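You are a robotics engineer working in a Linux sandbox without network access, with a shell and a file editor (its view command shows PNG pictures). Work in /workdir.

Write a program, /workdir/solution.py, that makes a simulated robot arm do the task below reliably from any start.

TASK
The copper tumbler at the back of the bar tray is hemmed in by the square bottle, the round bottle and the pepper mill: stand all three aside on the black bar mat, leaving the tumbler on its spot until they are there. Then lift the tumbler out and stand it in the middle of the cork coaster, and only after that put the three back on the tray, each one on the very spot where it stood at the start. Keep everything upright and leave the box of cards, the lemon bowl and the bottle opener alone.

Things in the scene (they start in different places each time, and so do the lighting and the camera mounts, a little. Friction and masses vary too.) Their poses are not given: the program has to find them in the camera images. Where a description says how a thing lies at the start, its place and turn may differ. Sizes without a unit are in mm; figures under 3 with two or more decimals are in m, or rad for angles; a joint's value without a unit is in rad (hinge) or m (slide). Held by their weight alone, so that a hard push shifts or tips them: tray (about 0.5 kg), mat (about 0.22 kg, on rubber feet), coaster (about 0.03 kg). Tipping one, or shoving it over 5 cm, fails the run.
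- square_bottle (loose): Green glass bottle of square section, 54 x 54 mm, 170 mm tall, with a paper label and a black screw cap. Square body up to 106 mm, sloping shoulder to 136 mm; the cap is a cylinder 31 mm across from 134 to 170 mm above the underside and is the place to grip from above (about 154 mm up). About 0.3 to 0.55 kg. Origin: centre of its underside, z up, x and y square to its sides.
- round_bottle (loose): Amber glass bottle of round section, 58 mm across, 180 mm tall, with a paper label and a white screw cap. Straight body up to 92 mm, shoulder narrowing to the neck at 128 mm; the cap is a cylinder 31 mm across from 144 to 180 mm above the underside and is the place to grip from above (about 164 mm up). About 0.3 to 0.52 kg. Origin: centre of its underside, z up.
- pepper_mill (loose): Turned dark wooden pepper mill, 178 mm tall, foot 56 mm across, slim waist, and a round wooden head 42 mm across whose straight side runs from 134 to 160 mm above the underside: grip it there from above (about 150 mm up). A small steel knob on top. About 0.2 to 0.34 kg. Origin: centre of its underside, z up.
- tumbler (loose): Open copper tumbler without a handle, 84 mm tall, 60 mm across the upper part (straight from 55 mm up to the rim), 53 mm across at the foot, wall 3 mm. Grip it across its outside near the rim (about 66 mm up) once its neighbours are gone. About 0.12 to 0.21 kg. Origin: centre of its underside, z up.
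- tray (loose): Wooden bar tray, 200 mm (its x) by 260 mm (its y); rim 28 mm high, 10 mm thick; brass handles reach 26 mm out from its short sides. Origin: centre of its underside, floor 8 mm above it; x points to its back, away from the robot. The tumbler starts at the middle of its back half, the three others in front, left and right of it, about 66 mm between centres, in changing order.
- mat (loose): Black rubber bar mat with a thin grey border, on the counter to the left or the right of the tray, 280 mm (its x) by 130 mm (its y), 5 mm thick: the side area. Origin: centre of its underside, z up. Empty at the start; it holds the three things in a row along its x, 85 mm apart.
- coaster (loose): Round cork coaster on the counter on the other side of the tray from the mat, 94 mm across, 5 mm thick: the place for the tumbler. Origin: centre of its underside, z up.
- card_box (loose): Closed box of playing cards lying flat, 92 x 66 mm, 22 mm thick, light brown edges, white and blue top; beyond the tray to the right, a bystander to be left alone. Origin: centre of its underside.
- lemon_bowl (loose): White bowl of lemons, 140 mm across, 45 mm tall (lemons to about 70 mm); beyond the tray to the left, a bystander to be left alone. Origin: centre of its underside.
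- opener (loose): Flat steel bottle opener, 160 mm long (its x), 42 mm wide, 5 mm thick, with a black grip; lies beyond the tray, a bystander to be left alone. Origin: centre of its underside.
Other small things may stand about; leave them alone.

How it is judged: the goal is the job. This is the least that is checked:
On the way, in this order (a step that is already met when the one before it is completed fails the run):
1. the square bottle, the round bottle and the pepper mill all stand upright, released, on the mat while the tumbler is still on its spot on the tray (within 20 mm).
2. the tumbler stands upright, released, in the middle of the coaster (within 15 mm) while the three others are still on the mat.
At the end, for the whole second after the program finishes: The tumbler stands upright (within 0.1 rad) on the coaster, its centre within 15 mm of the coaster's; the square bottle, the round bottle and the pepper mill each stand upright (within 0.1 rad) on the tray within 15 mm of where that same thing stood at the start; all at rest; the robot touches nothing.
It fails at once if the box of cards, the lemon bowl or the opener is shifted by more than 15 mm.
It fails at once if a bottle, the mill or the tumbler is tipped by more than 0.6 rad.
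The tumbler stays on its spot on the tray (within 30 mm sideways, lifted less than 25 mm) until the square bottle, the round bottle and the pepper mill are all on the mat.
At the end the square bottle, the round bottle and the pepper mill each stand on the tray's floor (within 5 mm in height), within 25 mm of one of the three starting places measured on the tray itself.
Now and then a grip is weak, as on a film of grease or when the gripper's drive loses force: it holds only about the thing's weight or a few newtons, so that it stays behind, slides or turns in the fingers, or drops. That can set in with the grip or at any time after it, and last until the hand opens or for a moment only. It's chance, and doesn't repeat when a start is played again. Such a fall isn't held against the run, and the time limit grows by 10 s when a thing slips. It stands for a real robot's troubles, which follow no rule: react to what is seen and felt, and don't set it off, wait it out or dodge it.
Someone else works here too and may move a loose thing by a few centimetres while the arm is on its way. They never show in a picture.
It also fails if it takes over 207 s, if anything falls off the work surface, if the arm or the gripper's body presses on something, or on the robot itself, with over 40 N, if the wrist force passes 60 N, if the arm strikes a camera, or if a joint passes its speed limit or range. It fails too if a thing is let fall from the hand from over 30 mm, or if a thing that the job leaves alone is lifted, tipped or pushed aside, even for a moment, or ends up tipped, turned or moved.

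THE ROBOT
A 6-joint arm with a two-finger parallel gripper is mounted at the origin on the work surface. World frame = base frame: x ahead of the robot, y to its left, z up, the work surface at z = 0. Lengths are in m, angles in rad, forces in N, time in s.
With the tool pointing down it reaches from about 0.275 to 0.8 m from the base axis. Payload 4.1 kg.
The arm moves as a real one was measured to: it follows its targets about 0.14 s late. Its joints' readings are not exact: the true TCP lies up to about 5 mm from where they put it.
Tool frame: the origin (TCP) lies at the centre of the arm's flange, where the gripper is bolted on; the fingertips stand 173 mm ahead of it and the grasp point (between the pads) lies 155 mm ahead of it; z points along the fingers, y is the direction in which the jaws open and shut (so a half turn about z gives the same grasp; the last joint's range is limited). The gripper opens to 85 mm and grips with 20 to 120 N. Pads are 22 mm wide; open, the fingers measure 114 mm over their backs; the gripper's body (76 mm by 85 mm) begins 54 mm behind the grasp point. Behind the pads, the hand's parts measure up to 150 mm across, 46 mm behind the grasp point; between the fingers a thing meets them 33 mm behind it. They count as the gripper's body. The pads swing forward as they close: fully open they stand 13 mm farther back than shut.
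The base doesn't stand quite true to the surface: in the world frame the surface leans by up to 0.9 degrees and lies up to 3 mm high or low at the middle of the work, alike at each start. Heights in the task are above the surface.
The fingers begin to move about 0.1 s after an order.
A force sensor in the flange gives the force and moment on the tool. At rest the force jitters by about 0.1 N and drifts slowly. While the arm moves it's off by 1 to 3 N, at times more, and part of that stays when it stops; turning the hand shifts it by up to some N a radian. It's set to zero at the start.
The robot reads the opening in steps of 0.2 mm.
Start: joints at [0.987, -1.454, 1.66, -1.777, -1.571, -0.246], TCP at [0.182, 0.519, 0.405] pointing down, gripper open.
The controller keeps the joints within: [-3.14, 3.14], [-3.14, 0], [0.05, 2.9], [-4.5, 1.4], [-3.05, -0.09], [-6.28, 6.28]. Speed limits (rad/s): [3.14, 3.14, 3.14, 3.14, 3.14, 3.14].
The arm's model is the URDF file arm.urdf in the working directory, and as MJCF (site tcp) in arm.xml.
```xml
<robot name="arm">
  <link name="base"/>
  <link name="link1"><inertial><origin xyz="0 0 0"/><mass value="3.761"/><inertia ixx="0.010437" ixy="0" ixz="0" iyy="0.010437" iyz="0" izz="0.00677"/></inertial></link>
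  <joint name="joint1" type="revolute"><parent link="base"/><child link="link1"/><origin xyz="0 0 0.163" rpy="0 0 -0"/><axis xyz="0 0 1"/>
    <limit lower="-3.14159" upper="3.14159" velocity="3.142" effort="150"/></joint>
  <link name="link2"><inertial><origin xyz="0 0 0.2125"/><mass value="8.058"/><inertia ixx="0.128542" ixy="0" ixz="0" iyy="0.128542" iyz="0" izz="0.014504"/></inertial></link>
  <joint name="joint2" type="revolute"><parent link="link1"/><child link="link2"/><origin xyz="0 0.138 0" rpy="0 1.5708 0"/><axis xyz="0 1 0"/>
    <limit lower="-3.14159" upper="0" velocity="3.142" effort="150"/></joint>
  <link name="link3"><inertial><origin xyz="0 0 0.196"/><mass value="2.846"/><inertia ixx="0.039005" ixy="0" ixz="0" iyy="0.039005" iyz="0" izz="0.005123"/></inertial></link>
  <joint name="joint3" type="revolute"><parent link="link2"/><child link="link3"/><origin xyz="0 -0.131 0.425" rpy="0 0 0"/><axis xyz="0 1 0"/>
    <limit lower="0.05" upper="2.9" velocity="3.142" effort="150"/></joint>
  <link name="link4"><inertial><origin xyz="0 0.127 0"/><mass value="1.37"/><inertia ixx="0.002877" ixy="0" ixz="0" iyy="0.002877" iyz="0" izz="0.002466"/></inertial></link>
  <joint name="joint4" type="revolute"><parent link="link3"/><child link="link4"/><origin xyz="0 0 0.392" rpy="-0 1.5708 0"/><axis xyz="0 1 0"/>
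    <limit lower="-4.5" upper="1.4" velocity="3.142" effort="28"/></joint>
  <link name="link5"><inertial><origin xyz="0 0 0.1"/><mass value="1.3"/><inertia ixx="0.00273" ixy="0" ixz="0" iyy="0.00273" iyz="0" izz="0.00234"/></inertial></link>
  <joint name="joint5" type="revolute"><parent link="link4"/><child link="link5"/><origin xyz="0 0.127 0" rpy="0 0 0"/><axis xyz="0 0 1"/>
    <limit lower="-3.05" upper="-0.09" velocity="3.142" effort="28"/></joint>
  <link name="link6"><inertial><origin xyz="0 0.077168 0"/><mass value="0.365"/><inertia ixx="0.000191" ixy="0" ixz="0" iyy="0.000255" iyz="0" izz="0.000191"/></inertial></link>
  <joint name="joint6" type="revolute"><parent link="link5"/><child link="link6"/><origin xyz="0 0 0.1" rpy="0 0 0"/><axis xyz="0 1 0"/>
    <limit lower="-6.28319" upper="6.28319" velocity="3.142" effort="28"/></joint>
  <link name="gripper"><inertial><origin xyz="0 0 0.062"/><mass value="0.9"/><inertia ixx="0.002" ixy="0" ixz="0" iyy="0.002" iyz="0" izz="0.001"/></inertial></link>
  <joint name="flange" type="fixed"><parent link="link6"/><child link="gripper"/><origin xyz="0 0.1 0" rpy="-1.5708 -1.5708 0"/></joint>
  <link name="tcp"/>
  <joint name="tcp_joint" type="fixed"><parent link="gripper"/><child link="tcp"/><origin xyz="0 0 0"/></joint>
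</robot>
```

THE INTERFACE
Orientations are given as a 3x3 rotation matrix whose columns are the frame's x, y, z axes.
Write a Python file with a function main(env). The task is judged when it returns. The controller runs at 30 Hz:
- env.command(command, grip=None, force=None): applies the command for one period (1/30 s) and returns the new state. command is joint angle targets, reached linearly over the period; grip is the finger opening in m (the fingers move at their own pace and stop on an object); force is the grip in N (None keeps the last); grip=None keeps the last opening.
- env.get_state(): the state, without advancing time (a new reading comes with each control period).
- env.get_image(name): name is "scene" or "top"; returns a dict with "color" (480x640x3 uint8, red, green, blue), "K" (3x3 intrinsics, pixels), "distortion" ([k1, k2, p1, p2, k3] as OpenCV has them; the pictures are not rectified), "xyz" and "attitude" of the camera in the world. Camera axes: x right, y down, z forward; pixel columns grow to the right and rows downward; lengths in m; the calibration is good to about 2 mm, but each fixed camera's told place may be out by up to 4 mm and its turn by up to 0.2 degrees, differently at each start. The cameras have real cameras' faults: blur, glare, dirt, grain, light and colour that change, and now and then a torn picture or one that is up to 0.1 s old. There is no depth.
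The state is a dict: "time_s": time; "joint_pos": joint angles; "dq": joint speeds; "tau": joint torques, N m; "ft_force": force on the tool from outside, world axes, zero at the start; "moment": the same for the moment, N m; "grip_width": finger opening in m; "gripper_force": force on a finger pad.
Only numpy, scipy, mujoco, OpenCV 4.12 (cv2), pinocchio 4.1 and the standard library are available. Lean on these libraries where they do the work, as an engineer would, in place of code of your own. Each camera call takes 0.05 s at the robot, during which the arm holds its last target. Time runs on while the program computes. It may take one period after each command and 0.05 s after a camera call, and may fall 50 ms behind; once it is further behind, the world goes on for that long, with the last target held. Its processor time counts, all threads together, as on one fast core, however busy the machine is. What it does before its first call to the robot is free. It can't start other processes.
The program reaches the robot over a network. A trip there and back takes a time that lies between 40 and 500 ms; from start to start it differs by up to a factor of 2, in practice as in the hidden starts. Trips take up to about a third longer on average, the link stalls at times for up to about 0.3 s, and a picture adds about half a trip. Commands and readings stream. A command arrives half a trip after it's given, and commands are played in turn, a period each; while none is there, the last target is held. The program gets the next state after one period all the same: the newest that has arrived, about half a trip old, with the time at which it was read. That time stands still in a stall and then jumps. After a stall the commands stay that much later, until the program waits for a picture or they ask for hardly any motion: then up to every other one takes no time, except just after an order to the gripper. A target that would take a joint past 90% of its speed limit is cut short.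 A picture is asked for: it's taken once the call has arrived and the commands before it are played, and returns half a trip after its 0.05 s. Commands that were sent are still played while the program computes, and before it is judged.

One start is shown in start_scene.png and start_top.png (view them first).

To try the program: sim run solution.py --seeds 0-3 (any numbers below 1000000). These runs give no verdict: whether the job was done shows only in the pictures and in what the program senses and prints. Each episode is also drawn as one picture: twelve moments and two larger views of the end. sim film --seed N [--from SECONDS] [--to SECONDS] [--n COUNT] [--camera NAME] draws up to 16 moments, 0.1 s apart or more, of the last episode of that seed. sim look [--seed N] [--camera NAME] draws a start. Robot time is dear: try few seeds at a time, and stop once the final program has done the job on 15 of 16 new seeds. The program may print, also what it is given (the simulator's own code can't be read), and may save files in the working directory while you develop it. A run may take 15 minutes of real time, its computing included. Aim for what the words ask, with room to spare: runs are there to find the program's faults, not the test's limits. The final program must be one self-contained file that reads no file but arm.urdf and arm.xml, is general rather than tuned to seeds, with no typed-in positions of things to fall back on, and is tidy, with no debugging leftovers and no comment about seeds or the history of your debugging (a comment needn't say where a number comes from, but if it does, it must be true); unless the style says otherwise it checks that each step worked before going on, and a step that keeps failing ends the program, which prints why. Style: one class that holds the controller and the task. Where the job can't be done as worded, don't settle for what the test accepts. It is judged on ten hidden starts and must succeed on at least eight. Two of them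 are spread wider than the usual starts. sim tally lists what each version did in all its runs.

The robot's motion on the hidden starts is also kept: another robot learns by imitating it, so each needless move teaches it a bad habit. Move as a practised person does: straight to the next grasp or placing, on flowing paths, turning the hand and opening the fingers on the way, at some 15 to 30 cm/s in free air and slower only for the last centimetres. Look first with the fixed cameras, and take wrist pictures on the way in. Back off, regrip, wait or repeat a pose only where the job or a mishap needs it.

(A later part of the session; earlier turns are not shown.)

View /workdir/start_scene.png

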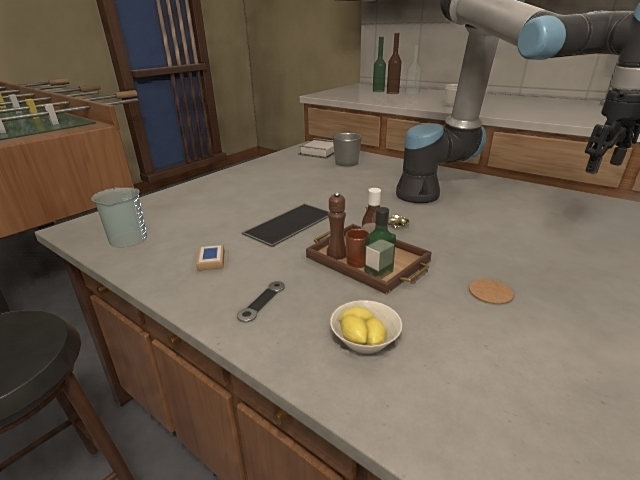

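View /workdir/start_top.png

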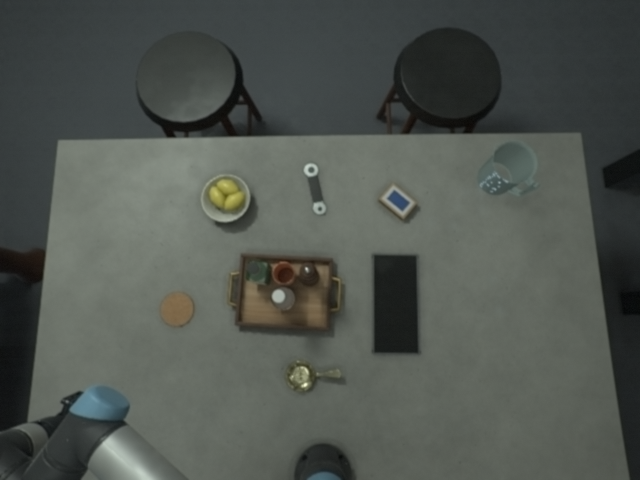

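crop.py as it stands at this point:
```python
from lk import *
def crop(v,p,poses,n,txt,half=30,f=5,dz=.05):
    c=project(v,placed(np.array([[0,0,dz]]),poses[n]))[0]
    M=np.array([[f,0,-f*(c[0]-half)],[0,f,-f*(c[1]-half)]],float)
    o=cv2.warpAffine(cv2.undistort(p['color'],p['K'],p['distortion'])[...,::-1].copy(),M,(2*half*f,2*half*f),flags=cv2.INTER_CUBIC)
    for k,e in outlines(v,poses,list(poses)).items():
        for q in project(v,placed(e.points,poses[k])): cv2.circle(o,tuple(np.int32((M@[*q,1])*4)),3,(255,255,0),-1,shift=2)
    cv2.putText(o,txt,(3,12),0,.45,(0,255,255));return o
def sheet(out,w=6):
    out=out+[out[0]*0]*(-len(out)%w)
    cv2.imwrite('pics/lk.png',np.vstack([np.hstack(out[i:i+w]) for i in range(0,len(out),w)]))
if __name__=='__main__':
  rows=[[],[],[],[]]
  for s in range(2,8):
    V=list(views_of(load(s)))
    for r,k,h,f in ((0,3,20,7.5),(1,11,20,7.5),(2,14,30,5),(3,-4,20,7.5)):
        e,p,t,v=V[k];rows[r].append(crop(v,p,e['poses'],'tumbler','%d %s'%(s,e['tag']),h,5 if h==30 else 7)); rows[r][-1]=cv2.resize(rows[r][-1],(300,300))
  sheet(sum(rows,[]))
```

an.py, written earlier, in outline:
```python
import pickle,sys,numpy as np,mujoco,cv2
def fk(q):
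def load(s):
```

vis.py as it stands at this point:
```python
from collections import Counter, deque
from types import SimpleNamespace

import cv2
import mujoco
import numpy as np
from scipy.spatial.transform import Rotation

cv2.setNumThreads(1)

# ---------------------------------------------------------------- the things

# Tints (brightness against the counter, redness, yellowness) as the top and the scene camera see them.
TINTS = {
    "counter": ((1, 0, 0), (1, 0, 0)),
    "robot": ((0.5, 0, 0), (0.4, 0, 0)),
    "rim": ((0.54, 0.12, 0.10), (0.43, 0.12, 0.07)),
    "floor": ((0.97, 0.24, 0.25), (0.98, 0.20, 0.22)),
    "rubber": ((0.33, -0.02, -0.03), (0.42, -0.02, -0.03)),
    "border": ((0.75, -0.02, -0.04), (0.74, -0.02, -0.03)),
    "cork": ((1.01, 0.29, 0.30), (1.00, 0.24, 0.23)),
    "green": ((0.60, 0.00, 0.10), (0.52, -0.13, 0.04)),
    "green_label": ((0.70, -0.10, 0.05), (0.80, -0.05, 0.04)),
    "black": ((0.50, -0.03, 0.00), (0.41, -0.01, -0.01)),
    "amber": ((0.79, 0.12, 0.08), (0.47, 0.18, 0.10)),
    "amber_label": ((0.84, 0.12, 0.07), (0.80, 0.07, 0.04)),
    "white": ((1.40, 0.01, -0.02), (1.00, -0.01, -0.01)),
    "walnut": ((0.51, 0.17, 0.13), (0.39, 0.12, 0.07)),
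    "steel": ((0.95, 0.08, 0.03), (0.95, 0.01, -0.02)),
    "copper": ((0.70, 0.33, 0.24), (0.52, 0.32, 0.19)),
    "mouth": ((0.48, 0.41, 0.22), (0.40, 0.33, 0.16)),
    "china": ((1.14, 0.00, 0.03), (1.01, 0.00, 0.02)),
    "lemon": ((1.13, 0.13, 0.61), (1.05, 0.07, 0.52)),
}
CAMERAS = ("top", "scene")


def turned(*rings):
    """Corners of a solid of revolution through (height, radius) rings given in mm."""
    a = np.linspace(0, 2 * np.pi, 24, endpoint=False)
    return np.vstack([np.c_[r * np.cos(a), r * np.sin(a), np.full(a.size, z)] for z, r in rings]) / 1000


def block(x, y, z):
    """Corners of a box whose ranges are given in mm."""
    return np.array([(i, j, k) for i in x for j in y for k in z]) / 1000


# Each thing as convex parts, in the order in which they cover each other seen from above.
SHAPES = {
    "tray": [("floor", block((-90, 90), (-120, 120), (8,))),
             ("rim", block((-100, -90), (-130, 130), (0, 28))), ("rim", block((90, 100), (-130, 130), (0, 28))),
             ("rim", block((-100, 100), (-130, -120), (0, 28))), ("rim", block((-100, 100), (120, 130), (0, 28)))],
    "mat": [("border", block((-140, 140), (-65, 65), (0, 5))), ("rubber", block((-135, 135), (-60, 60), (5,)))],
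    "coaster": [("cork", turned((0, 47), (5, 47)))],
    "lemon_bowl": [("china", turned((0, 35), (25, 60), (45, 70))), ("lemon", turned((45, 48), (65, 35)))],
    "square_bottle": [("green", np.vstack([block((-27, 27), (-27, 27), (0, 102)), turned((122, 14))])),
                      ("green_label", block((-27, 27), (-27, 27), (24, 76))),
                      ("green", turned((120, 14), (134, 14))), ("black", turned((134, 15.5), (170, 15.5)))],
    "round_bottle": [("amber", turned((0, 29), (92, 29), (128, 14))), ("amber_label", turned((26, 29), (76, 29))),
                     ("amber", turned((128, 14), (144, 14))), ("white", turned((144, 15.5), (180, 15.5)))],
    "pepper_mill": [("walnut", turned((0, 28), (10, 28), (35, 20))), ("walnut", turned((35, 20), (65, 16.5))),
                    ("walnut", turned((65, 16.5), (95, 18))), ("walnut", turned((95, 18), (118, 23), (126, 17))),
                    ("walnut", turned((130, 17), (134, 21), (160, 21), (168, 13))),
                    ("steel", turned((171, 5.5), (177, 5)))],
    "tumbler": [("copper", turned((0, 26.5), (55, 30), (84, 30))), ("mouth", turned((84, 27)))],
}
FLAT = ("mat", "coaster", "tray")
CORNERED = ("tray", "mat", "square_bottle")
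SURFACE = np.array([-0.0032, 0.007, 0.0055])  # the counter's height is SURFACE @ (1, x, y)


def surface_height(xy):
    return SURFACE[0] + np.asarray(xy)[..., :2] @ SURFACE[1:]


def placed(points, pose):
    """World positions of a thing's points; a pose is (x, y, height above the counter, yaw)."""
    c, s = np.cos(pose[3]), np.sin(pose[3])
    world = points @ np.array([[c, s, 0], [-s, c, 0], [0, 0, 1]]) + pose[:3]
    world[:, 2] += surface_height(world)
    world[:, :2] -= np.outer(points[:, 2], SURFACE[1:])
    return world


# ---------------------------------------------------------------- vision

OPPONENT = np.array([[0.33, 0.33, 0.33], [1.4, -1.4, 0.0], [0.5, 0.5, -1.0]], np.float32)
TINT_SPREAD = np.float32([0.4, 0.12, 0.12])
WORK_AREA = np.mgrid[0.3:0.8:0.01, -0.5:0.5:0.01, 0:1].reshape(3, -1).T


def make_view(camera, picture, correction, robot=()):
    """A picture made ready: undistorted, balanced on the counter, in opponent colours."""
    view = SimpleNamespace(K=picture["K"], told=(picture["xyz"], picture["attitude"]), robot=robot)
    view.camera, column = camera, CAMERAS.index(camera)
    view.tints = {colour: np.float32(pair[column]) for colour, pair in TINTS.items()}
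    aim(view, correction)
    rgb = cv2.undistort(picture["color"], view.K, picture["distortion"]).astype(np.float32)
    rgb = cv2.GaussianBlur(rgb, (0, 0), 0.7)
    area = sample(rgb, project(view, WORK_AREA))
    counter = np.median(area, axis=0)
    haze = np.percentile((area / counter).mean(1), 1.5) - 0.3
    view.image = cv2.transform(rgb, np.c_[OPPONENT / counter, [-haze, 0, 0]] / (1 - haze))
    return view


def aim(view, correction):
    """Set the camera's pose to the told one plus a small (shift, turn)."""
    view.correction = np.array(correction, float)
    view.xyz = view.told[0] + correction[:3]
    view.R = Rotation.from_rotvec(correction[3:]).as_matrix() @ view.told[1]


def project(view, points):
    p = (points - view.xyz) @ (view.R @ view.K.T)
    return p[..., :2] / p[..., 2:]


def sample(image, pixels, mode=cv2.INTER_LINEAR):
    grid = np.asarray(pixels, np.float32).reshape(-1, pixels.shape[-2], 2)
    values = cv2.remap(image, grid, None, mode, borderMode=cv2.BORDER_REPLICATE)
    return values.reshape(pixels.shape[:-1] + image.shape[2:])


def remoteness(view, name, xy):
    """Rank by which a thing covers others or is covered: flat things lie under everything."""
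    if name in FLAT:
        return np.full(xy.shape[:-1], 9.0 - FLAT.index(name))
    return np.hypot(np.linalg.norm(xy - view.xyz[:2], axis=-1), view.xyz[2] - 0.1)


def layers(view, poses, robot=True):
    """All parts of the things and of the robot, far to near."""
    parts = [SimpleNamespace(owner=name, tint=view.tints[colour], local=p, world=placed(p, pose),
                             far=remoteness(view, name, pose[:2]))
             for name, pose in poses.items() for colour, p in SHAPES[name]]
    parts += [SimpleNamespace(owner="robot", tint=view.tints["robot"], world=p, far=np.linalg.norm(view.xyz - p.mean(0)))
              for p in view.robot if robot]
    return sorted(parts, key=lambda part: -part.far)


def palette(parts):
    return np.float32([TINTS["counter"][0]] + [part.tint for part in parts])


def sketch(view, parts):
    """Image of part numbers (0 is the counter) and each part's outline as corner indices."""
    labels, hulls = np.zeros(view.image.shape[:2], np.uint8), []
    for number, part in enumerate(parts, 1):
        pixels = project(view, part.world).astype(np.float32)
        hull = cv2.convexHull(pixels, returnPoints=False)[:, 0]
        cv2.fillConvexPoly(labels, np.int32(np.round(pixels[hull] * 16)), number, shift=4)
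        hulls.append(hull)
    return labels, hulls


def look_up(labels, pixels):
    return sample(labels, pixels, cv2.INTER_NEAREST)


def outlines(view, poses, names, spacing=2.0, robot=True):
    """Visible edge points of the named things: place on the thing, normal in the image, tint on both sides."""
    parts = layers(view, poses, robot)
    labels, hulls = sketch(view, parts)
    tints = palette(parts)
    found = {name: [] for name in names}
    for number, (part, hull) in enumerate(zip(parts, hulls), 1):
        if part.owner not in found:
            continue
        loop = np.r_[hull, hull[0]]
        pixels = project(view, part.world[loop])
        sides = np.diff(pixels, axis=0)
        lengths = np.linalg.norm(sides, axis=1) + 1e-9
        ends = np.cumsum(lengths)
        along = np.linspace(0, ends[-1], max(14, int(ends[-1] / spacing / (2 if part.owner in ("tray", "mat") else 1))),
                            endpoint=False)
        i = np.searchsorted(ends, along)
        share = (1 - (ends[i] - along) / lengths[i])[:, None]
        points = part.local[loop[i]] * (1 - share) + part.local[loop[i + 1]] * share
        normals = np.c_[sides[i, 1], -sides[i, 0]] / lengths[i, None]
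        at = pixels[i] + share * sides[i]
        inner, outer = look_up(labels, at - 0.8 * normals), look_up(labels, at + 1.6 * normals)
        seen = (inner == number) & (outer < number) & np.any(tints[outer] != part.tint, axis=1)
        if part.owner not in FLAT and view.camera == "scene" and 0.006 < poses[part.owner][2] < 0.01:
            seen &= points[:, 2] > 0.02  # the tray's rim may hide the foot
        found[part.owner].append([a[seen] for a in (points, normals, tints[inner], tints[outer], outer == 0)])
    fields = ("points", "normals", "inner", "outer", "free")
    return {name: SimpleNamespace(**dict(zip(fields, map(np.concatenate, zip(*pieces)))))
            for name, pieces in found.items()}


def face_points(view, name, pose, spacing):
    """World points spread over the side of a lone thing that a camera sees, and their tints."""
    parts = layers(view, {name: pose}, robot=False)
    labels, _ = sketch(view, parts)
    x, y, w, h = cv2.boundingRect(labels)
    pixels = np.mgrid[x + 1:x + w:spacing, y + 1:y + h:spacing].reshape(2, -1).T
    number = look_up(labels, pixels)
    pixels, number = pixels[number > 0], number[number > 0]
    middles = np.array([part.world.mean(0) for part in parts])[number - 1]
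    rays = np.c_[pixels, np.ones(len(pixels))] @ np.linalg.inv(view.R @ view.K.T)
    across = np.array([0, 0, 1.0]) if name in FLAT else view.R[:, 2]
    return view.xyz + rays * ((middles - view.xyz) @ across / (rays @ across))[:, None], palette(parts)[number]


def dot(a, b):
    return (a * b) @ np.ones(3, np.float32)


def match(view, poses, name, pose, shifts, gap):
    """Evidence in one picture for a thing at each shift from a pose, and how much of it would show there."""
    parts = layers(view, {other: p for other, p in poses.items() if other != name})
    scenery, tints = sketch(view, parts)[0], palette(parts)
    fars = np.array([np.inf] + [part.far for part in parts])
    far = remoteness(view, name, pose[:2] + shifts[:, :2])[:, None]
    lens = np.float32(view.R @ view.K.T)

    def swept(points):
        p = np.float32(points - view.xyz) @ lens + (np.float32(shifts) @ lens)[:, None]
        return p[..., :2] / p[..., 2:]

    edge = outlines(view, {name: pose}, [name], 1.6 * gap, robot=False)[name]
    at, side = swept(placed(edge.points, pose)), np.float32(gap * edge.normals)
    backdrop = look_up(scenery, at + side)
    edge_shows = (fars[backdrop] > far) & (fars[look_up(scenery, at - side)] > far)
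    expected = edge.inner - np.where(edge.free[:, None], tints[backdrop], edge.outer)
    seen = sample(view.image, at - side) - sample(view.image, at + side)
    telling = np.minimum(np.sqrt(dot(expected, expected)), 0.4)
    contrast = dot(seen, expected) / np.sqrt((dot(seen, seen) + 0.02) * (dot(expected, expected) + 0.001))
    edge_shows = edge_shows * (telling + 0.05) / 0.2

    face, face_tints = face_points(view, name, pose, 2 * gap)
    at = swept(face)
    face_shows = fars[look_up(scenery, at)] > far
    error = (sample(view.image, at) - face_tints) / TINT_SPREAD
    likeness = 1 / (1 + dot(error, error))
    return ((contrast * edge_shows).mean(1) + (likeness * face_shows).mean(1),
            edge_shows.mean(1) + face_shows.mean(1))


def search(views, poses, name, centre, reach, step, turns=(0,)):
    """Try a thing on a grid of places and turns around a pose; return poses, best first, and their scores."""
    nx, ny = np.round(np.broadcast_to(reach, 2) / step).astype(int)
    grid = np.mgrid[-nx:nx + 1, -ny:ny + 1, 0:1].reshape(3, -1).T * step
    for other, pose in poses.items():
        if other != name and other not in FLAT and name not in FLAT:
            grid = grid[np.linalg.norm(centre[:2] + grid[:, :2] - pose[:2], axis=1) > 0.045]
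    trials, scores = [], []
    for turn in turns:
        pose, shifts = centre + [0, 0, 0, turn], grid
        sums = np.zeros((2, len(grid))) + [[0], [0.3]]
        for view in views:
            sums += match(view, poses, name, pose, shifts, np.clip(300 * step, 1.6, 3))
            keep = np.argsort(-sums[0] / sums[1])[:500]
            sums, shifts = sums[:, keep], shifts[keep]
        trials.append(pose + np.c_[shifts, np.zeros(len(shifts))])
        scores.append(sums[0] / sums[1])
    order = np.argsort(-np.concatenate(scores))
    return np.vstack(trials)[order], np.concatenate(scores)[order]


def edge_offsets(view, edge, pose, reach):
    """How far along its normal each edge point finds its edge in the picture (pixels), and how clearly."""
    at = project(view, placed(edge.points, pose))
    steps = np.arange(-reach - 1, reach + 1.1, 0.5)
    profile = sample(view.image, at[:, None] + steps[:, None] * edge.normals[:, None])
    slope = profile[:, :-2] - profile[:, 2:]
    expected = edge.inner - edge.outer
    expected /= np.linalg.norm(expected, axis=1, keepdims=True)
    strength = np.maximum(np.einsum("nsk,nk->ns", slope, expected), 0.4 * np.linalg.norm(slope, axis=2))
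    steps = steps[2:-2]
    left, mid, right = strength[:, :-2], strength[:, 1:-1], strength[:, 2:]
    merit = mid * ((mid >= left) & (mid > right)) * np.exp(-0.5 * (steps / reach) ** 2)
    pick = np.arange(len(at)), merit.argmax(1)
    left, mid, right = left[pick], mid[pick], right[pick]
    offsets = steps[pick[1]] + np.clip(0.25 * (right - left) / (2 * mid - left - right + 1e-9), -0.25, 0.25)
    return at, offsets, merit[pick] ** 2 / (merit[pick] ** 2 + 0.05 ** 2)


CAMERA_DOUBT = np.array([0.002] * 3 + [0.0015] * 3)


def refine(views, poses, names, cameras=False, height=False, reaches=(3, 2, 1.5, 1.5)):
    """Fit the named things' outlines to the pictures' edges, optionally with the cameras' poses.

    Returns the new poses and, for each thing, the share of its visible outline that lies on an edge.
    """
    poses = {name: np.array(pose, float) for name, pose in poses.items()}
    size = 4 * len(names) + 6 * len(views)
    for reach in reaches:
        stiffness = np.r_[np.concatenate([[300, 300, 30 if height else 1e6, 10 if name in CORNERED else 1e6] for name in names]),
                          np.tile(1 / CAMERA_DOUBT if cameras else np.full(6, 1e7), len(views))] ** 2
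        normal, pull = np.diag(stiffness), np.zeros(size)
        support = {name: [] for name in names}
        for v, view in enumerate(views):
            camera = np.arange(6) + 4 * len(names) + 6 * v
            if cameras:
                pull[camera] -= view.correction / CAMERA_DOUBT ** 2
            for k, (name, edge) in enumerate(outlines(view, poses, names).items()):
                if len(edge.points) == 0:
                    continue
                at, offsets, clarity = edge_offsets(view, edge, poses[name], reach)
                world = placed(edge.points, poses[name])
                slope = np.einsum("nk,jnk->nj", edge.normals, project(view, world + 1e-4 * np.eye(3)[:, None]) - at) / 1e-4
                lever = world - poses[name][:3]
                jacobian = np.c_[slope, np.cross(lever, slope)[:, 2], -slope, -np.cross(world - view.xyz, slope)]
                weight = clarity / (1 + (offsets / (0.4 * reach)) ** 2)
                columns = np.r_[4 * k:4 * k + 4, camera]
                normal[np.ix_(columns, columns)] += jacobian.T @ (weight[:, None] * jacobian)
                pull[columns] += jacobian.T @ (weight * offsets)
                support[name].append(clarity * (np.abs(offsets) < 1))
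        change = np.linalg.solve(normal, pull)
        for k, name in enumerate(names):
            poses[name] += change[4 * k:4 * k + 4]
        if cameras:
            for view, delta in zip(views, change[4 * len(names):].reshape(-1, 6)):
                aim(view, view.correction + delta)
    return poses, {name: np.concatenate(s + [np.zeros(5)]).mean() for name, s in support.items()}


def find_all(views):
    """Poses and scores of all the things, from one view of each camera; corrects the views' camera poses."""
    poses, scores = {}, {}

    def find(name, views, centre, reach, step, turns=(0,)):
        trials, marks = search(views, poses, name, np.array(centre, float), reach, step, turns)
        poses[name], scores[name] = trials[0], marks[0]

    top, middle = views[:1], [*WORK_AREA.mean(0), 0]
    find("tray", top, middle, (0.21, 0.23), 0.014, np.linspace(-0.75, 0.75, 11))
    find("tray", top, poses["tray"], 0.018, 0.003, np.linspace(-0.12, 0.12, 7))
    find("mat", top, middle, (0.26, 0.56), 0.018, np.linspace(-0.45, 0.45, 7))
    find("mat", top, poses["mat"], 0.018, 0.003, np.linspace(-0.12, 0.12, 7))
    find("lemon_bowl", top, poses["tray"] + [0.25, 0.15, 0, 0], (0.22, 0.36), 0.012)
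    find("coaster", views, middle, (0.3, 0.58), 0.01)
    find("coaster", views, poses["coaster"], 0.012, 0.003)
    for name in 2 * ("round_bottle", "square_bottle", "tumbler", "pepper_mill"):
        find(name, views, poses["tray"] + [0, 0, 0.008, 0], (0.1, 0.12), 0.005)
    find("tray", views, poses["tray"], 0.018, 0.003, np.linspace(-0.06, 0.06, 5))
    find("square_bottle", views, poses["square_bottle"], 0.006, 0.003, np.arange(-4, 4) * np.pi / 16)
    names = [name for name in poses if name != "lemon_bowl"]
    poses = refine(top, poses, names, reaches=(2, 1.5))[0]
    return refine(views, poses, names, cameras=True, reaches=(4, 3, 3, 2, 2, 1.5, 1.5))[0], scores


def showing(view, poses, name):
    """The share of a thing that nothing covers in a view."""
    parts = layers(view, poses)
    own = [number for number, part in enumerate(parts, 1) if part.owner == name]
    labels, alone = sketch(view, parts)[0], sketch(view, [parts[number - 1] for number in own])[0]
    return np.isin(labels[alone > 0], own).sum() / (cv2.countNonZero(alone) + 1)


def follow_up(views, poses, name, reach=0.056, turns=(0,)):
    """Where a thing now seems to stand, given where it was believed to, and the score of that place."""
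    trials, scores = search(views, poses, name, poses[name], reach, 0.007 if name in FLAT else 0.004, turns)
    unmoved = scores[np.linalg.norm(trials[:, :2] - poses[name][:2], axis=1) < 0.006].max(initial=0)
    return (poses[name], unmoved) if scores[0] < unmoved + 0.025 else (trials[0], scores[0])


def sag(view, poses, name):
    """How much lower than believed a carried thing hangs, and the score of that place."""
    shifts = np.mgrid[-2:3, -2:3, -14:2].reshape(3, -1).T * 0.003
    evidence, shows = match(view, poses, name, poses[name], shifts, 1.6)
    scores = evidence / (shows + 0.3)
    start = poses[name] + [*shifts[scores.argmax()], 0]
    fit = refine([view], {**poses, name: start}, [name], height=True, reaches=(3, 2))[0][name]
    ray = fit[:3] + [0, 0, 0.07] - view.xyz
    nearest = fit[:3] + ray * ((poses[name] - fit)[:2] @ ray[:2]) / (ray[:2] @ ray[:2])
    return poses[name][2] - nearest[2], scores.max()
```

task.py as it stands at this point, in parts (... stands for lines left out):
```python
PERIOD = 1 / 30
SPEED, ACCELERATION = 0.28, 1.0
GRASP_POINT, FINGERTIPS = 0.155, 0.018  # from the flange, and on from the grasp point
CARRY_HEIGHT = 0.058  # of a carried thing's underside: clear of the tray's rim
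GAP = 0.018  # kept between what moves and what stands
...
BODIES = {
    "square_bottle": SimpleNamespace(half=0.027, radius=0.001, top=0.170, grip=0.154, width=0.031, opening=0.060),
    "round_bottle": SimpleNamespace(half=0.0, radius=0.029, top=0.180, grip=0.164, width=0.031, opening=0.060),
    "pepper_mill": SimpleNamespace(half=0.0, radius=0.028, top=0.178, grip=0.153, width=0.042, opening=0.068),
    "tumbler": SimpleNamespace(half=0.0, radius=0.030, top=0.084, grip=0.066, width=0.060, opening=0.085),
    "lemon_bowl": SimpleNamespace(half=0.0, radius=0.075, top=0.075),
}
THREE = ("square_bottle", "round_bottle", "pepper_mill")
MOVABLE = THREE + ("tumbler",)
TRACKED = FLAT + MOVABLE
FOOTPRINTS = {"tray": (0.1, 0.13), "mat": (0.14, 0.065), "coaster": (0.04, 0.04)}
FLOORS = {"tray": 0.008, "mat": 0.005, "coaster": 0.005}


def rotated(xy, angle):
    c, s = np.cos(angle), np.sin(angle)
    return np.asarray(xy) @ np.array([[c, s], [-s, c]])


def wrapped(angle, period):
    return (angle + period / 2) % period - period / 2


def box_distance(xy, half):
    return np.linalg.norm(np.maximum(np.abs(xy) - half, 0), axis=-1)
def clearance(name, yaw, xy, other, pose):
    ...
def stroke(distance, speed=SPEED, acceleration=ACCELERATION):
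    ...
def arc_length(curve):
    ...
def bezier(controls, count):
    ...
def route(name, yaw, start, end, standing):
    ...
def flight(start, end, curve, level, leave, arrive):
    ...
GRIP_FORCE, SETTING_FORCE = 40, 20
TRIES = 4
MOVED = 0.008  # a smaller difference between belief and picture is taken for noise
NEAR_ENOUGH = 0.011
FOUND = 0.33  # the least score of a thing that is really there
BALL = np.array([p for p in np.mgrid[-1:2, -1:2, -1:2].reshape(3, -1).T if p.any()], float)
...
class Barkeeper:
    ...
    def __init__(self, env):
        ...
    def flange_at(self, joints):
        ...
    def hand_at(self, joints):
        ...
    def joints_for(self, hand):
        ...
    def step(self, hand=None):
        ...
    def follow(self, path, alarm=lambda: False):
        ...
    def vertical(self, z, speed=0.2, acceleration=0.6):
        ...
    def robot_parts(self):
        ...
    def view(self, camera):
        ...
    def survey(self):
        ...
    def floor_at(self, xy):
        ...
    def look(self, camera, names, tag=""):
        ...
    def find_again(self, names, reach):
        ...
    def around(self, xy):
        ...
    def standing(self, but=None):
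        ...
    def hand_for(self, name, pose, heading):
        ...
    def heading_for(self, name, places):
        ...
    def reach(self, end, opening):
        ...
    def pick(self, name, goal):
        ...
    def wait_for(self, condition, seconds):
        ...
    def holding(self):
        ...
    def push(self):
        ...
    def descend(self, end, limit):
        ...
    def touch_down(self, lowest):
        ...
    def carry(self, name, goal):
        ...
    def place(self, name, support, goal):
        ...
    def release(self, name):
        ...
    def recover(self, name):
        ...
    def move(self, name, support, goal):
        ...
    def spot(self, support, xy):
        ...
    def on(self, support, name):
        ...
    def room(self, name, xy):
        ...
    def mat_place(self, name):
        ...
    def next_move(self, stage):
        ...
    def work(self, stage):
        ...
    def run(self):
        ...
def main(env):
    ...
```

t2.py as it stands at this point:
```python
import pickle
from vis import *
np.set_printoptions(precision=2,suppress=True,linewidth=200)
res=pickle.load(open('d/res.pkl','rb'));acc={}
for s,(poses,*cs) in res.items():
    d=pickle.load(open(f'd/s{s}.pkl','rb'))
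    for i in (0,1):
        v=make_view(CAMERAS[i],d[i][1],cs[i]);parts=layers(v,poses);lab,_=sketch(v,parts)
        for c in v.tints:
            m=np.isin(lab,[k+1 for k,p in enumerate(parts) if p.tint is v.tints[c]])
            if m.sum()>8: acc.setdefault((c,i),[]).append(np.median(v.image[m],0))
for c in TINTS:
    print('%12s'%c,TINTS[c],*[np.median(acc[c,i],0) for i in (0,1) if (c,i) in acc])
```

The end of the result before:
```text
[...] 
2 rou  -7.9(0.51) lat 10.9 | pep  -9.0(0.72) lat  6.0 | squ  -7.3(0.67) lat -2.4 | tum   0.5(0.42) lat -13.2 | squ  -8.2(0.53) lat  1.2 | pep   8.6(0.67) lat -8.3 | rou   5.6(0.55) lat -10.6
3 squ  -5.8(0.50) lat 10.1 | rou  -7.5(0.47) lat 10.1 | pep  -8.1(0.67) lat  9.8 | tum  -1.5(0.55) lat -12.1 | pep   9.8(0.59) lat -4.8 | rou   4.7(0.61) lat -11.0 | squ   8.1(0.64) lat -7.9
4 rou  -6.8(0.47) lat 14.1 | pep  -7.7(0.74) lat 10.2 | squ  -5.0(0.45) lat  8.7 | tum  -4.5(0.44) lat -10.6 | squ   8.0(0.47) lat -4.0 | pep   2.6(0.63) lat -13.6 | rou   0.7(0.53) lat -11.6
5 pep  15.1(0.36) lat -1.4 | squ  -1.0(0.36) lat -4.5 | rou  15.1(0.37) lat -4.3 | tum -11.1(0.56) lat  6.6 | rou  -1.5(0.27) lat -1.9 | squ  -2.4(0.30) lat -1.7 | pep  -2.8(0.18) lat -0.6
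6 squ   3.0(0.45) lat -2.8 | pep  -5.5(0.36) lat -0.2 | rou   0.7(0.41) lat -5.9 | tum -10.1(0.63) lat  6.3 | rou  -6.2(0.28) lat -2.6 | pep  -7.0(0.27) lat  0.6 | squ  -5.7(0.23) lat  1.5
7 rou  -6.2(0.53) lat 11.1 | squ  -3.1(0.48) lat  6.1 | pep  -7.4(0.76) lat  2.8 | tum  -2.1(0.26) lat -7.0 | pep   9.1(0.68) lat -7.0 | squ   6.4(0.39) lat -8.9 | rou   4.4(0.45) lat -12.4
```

```bash
cd /workdir; python - <<'E'
s=open('vis.py').read()
s=s.replace('''    "green_label": ((0.70, -0.10, 0.05), (0.80, -0.05, 0.04)),
''','''    "green_label": ((0.90, 0.00, 0.07), (0.72, -0.04, 0.04)),
    "green_lid": ((0.67, -0.09, 0.05), (0.88, -0.10, 0.04)),
''').replace('''(24, 76))),
''','''(24, 76))),
                      ("green_lid", block((-26, 26), (-26, 26), (76,))),
''')
open('vis.py','w').write(s)
E
cat > t7.py <<'E'
from crop import *
out=[]
for s in sys.argv[1:]:
  L=load(s);vs=[make_view(n,p,np.zeros(6)) for n,p,*_ in L['pics'][:2]]
  P,sc=find_all(vs)
  V={e['tag']+str(e['held']):(e,p,v) for e,p,t,v in list(views_of(L))[:13]}
  e,p,v=V['hover tumblerNone'];aim(v,vs[1].correction)
  e2,p2,v2=[x for k,x in V.items() if k.startswith('opening')][-1];aim(v2,vs[0].correction)
  Q=dict(e['poses']);Q['tumbler']=P['tumbler'];Q['tumbler']=search([v2,v],Q,'tumbler',P['tumbler'],.02,.002)[0][0]
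  f=refine([v,v2],Q,['tumbler'])[0]['tumbler']
  f1=refine([v],Q,['tumbler'])[0]['tumbler'];f2=refine([v2],Q,['tumbler'])[0]['tumbler']
  print(s,'survey-late',(P['tumbler']-f)[:2]*1e3,'scene',(f1-f)[:2]*1e3,'top',(f2-f)[:2]*1e3,'sq yaw',round((P['square_bottle'][3]-P['tray'][3])*57),[e['height'] for e in L['ev'] if e['kind']=='carry'])
  for i in (0,1): out.append(crop(vs[i],L['pics'][i][1],P,'tumbler',s,50,3))
sheet(out)
E
python t7.py 0 1 2 3 4 5 6 7; cat > ct.py <<'E'
from an import *
A=[]
for s in sys.argv[1:]:
  L=load(s);o=[]
  for e in L['ev']:
    if e['kind']=='lower': end=e['end'];i0=e['step']
    if e['kind']=='open':
        i=e['step'];o.append('%s %.1f (%.2fs)'%(e['name'][:3],(L['p'][i-1,2]-end[2])*1e3,L['t'][i]-L['t'][i0]))
    if e['kind']=='close': a=L['p'][e['step']]
    if e['kind']=='open': A.append([*(end-a)[:2],L['p'][i-1,2]-end[2],np.sign(len(o)-4)])
  print(s,o)
A=np.array(A);A=A[abs(A[:,2])<.004];X=np.c_[np.ones(len(A)),A[:,:2],A[:,3]];c=np.linalg.lstsq(X,A[:,2])[0];print(c*1e3,np.std(A[:,2]-X@c)*1e3)
E
python ct.py 0 1 2 3 4 5 6 7
```

View /workdir/pics/lk.png

```text
0 survey-late [4.  3.9] scene [-0.8 -0.5] top [0.6 0.5] sq yaw -7 [0.052, 0.052, 0.052, 0.052, 0.052, 0.052, 0.052]
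1 survey-late [ 0.1 -0.3] scene [0.5 0.1] top [-1.1  0.5] sq yaw 4 [0.052, 0.052, 0.052, 0.052, 0.052, 0.052, 0.052]
2 survey-late [0.7 1.7] scene [-2.9 -2.1] top [1.  0.6] sq yaw -9 [0.058, 0.058, np.float64(0.213), 0.058, np.float64(0.213), 0.058, 0.058]
3 survey-late [-1.6  0.2] scene [-2.2 -1.7] top [0.7 0.1] sq yaw -15 [0.058, 0.058, 0.058, 0.058, 0.058, 0.058, 0.058]
4 survey-late [-6.9 -7. ] scene [-2.5 -2.2] top [-1.6  1.5] sq yaw -12 [0.058, 0.058, 0.058, 0.058, 0.058, 0.058, 0.058]
5 survey-late [ 0.7 -0.8] scene [-0.6 -0.9] top [-0.1  0.8] sq yaw 6 [0.058, 0.058, 0.058, 0.058, 0.058, 0.058, 0.058]
6 survey-late [-1.8  0.8] scene [0.6 0.5] top [-0.8  0.4] sq yaw 0 [0.058, 0.058, 0.058, 0.058, 0.058, 0.058, 0.058]
7 survey-late [-5.  -3.9] scene [-1.  -1.1] top [0.6 1. ] sq yaw -9 [0.058, 0.058, 0.058, 0.058, 0.058, 0.058, 0.058]
Traceback (most recent call last):
  File "/workdir/ct.py", line 10, in <module>
    if e['kind']=='open': A.append([*(end-a)[:2],L['p'][i-1,2]-end[2],np.sign(len(o)-4)])
                                      ~~~^~
ValueError: operands could not be broadcast together with shapes (4,) (3,)
```

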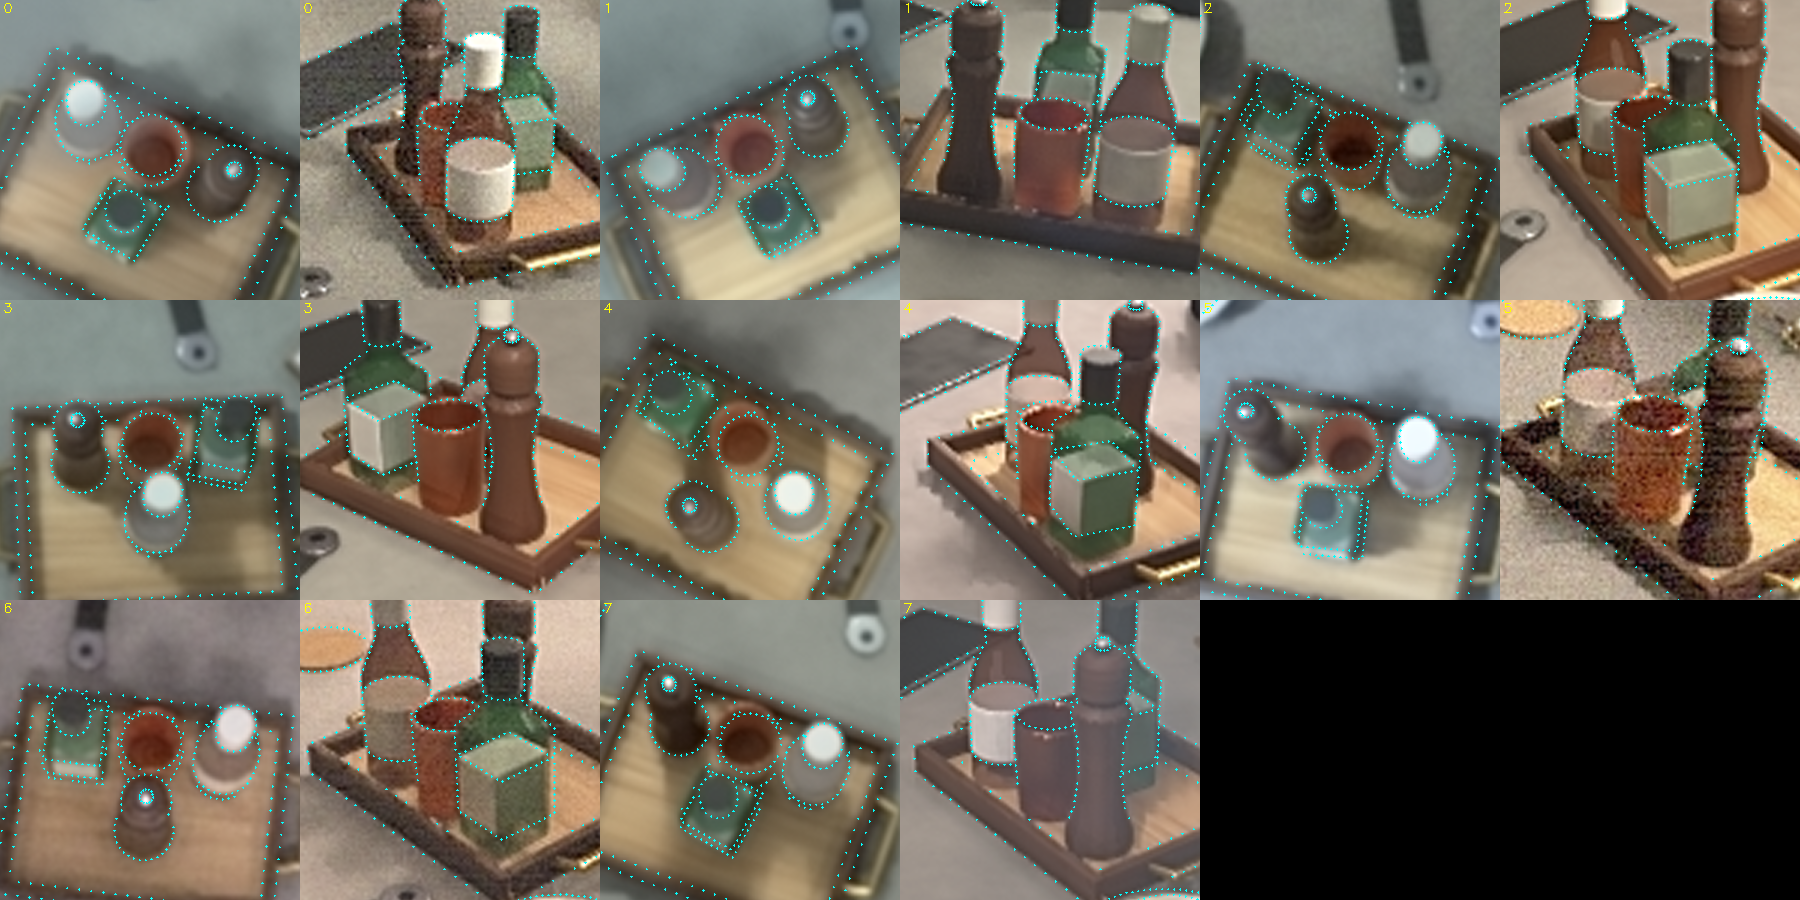

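```bash
cd /workdir; sed -i 's/(end-a)\[:2\]/(end[:2]-a[:2])/' ct.py; python ct.py 0 1 2 3 4 5 6 7; python - <<'E'
s=open('vis.py').read()
s=s.replace('''    "mouth": ((0.48, 0.41, 0.22), (0.40, 0.33, 0.16)),
''','''    "mouth": ((0.54, 0.42, 0.24), (0.40, 0.33, 0.16)),
    "well": ((0.42, 0.38, 0.21), (0.40, 0.33, 0.16)),
''')
s=s.replace('''def layers(view''','''def shape(view, name, pose):
    """A thing's parts; for the tumbler also as much of its bottom as shows through its mouth."""
    if name != "tumbler":
        return SHAPES[name]
    mouth, well = SHAPES[name][-1][1], turned((6, 24))
    eye = rotated(view.xyz[:2] - pose[:2], -pose[3])
    window = eye + (mouth[:, :2] - eye) * (view.xyz[2] - well[0, 2]) / (view.xyz[2] - mouth[0, 2])
    area, lens = cv2.intersectConvexConvex(np.float32(1000 * window), np.float32(1000 * well[:, :2]))
    return SHAPES[name] + ([("well", np.c_[lens[:, 0] / 1000, np.full(len(lens), well[0, 2])])] if area > 100 else [])


def layers(view''').replace("for name, pose in poses.items() for colour, p in SHAPES[name]]","for name, pose in poses.items() for colour, p in shape(view, name, pose)]")
t=open('task.py').read()
a=t.index('def rotated');b=t.index('def wrapped')
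s=s.replace('def surface_height',t[a:b]+'def surface_height');t=t[:a]+t[b:]
s=s.replace('''    return refine(views, poses, names, cameras=True, reaches=(4, 3, 3, 2, 2, 1.5, 1.5))[0], scores
''','''    poses = refine(views, poses, names, cameras=True, reaches=(4, 3, 3, 2, 2))[0]
    find("square_bottle", views, poses["square_bottle"], 0.004, 0.002, np.linspace(-0.3, 0.3, 7))
    for name in ("tumbler", "pepper_mill"):
        find(name, views, poses[name], 0.012, 0.002)
    return refine(views, poses, names, cameras=True, reaches=(2, 1.5, 1.5))[0], scores
''')
open('vis.py','w').write(s);open('task.py','w').write(t)
E
python t7.py 0 1 2 3 4 5 6 7
cat > t8.py <<'E'
from crop import *
import vis
res={};out=[]
for s in range(20):
  d=pickle.load(open(f'd/s{s}.pkl','rb'));R=[]
  for k in (0,2):
    vs=[make_view(n,p,np.zeros(6)) for n,p in d[k:k+2]]
    P,sc=find_all(vs);R.append(P)
  res[s]=(P,vs[0].correction,vs[1].correction)
  o=[]
  for n,k in (('square_bottle',1),('round_bottle',1),('pepper_mill',2)):
    full=SHAPES[n];SHAPES[n]=full[-k:];f=refine(vs,P,[n],reaches=(2,2,1.5))[0][n];SHAPES[n]=full;o.append((f-P[n])[:2]*1e3)
  print(s,*o,'repeat',np.array([np.linalg.norm((R[0][n]-P[n])[:2])*1e3 for n in P]),'yaw %.0f'%(((R[0]['square_bottle'][3]-P['square_bottle'][3])*57.3+45)%90-45),round(min(sc.values()),2))
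  out.append(crop(vs[0],d[2][1],P,'square_bottle',str(s),20,7,.1))
pickle.dump(res,open('d/res.pkl','wb'));sheet(out,7)
E
python t8.py; python t2.py | grep -e green -e copper -e mouth -e well
```

View /workdir/pics/lk.png

```text
0 ['pep 0.6 (1.33s)', 'squ 0.5 (1.31s)', 'rou -0.5 (1.71s)', 'tum -0.5 (1.64s)', 'rou 1.0 (1.22s)', 'squ 0.0 (1.41s)', 'pep -0.1 (1.42s)']
1 ['pep 0.6 (1.31s)', 'squ 0.7 (1.26s)', 'rou 0.1 (1.40s)', 'tum -0.5 (1.51s)', 'rou 0.5 (1.33s)', 'squ -0.1 (1.37s)', 'pep 0.0 (1.38s)']
2 ['rou 0.6 (1.28s)', 'pep 0.2 (1.46s)', 'squ -0.0 (1.47s)', 'tum -0.2 (1.62s)', 'squ 0.6 (1.30s)', 'pep 0.4 (1.30s)', 'rou -0.3 (1.43s)']
3 ['squ 0.8 (1.18s)', 'rou 0.6 (1.22s)', 'pep -0.0 (1.47s)', 'tum -0.5 (1.59s)', 'pep 0.6 (1.29s)', 'rou -0.4 (1.40s)', 'squ -0.5 (1.47s)']
4 ['rou 0.8 (1.27s)', 'pep 0.6 (1.33s)', 'squ -0.4 (1.50s)', 'tum -0.6 (1.56s)', 'squ 1.2 (1.22s)', 'pep -0.2 (1.47s)', 'rou -0.3 (1.61s)']
5 ['pep -0.1 (1.56s)', 'squ -0.1 (1.59s)', 'rou -1.4 (1.83s)', 'rou 1.7 (1.07s)', 'squ 0.7 (1.43s)', 'pep 0.9 (1.30s)']
6 ['squ 0.5 (1.33s)', 'pep 0.2 (1.47s)', 'rou -0.7 (1.60s)', 'rou 1.3 (1.02s)', 'pep 0.4 (1.38s)', 'squ -5.1 (2.89s)']
7 ['rou 0.8 (1.37s)', 'squ 0.7 (1.38s)', 'pep -0.2 (1.67s)', 'tum -0.6 (1.76s)', 'pep 0.8 (1.37s)', 'squ -0.1 (1.61s)', 'rou -0.3 (1.51s)']
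[ 0.3  5.3 -0.7 -0.4] 0.13848443930775298
0 survey-late [0.9 1.1] scene [-1.  -0.7] top [0.3 0.1] sq yaw -7 [0.052, 0.052, 0.052, 0.052, 0.052, 0.052, 0.052]
1 survey-late [-0.2 -0.2] scene [0.1 0.1] top [-0.2  0.2] sq yaw 2 [0.052, 0.052, 0.052, 0.052, 0.052, 0.052, 0.052]
2 survey-late [0.4 1. ] scene [-2.7 -1.9] top [0.9 0.4] sq yaw -9 [0.058, 0.058, np.float64(0.213), 0.058, np.float64(0.213), 0.058, 0.058]
3 survey-late [-0.9  0.6] scene [-2.4 -1.8] top [0.7 0. ] sq yaw -15 [0.058, 0.058, 0.058, 0.058, 0.058, 0.058, 0.058]
4 survey-late [0.1 0. ] scene [-1.5 -1.4] top [-0.8  0.6] sq yaw -3 [0.058, 0.058, 0.058, 0.058, 0.058, 0.058, 0.058]
5 survey-late [0.  0.7] scene [-0.6 -0.9] top [-0.   0.6] sq yaw 8 [0.058, 0.058, 0.058, 0.058, 0.058, 0.058, 0.058]
6 survey-late [-1.2  0.7] scene [0.4 0.3] top [-0.6  0.3] sq yaw 5 [0.058, 0.058, 0.058, 0.058, 0.058, 0.058, 0.058]
7 survey-late [-0.5 -0.5] scene [-1.7 -1.4] top [0.7 0.7] sq yaw -1 [0.058, 0.058, 0.058, 0.058, 0.058, 0.058, 0.058]
0 [0.1 0.6] [1.2 0.9] [-0.6  0. ] repeat [ 0.   0.  12.   0.3  0.2  0.8  0.7  0.2] yaw 1 0.51
1 [1.2 1.2] [0.3 0.4] [-0.6  0.1] repeat [0.1 0.1 0.  0.2 0.1 0.9 0.6 0.2] yaw -6 0.58
2 [-0.3  1.9] [-0.   0.2] [-0.8  0. ] repeat [0.1 0.2 0.  0.1 0.1 0.3 0.7 0.4] yaw -4 0.57
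3 [-0.2  0.1] [-0.   0.1] [-0.7  0.1] repeat [0.1 0.2 0.  0.2 0.1 0.2 0.3 0.7] yaw -0 0.44
4 [0.2 3.4] [-0.4 -0.1] [-0.7 -0.3] repeat [0.  0.1 0.  0.2 0.2 0.3 0.1 0.1] yaw -1 0.5
5 [1.1 1.7] [0.3 0.8] [-0.3  0.9] repeat [0.2 0.1 0.  0.3 0.1 0.5 1.2 0.2] yaw 1 0.6
6 [-0.5  0.6] [-0.1  0.7] [-0.6 -0.2] repeat [0.2 0.4 0.  0.5 0.2 1.9 0.7 0.6] yaw 6 0.57
7 [1.5 3. ] [-0.1  0.3] [0.5 0.4] repeat [0.2 0.2 0.  0.2 0.2 0.3 0.4 0.2] yaw 0 0.54
8 [1.4 0.4] [0.3 0.6] [-1.2 -0.5] repeat [0.2 0.  0.  0.4 0.1 0.1 0.  0.1] yaw 0 0.54
9 [ 1.  -0.6] [0.7 0.6] [-0.6  0.3] repeat [0.2 0.3 0.  0.5 0.2 0.2 0.4 0.3] yaw 3 0.54
10 [-2.  -0.3] [-0.2  0.1] [-0.7  0.1] repeat [0.2 0.2 0.  0.1 0.2 2.6 0.1 0.2] yaw -9 0.54
11 [-1. -2.] [0.2 0.5] [-0.9 -0.4] repeat [0.3 0.2 0.  0.5 0.5 0.5 0.8 0.6] yaw 0 0.54
12 [-2.6 -0. ] [0.4 0. ] [-0.8 -1. ] repeat [0.7 0.1 0.  0.1 0.1 0.1 0.2 0. ] yaw -0 0.49
13 [2.  2.6] [ 0.2 -0.1] [-0.9  0.1] repeat [1.6 0.5 3.  0.9 0.6 2.7 0.8 0.6] yaw 30 0.57
14 [-1.  -1.2] [0.1 0.1] [1.1 0. ] repeat [ 0.4  0.6 12.   0.3  0.3  1.5  1.4  1. ] yaw 4 0.51
15 [-0.8 -0.1] [0.5 0.6] [-0.5 -0.4] repeat [0.1 0.1 0.  0.3 0.1 0.2 0.2 0.1] yaw -0 0.55
16 [-0.1  0.2] [0.7 0.1] [-0.3 -0.2] repeat [0.5 0.6 0.  0.3 0.7 1.4 1.8 0.7] yaw 9 0.53
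17 [-1.2 -1.4] [0.2 0.8] [-1.1  0.1] repeat [0.1 0.  0.  0.3 0.  0.1 0.1 0.1] yaw 0 0.57
18 [-1.2 -1.2] [0.8 0.4] [-0.7 -0.1] repeat [0.1 0.  0.  0.3 0.  0.1 0.2 0.1] yaw 0 0.56
19 [-1.  -0.5] [-0.   0.1] [-0.5  0.2] repeat [0.6 0.1 0.  0.2 0.1 0.1 0.2 0.2] yaw 0 0.56
       green ((0.6, 0.0, 0.1), (0.52, -0.13, 0.04)) [0.64 0.09 0.14] [ 0.52 -0.11  0.04]
 green_label ((0.9, 0.0, 0.07), (0.72, -0.04, 0.04)) [0.7  0.05 0.12] [ 0.64 -0.03  0.04]
   green_lid ((0.67, -0.09, 0.05), (0.88, -0.1, 0.04)) [ 0.66 -0.1   0.05] [ 0.9  -0.12 -0.  ]
      copper ((0.7, 0.33, 0.24), (0.52, 0.32, 0.19)) [0.65 0.3  0.22] [0.46 0.32 0.2 ]
       mouth ((0.54, 0.42, 0.24), (0.4, 0.33, 0.16)) [0.52 0.47 0.26] [0.4  0.36 0.19]
        well ((0.42, 0.38, 0.21), (0.4, 0.33, 0.16)) [0.36 0.4  0.22]
```

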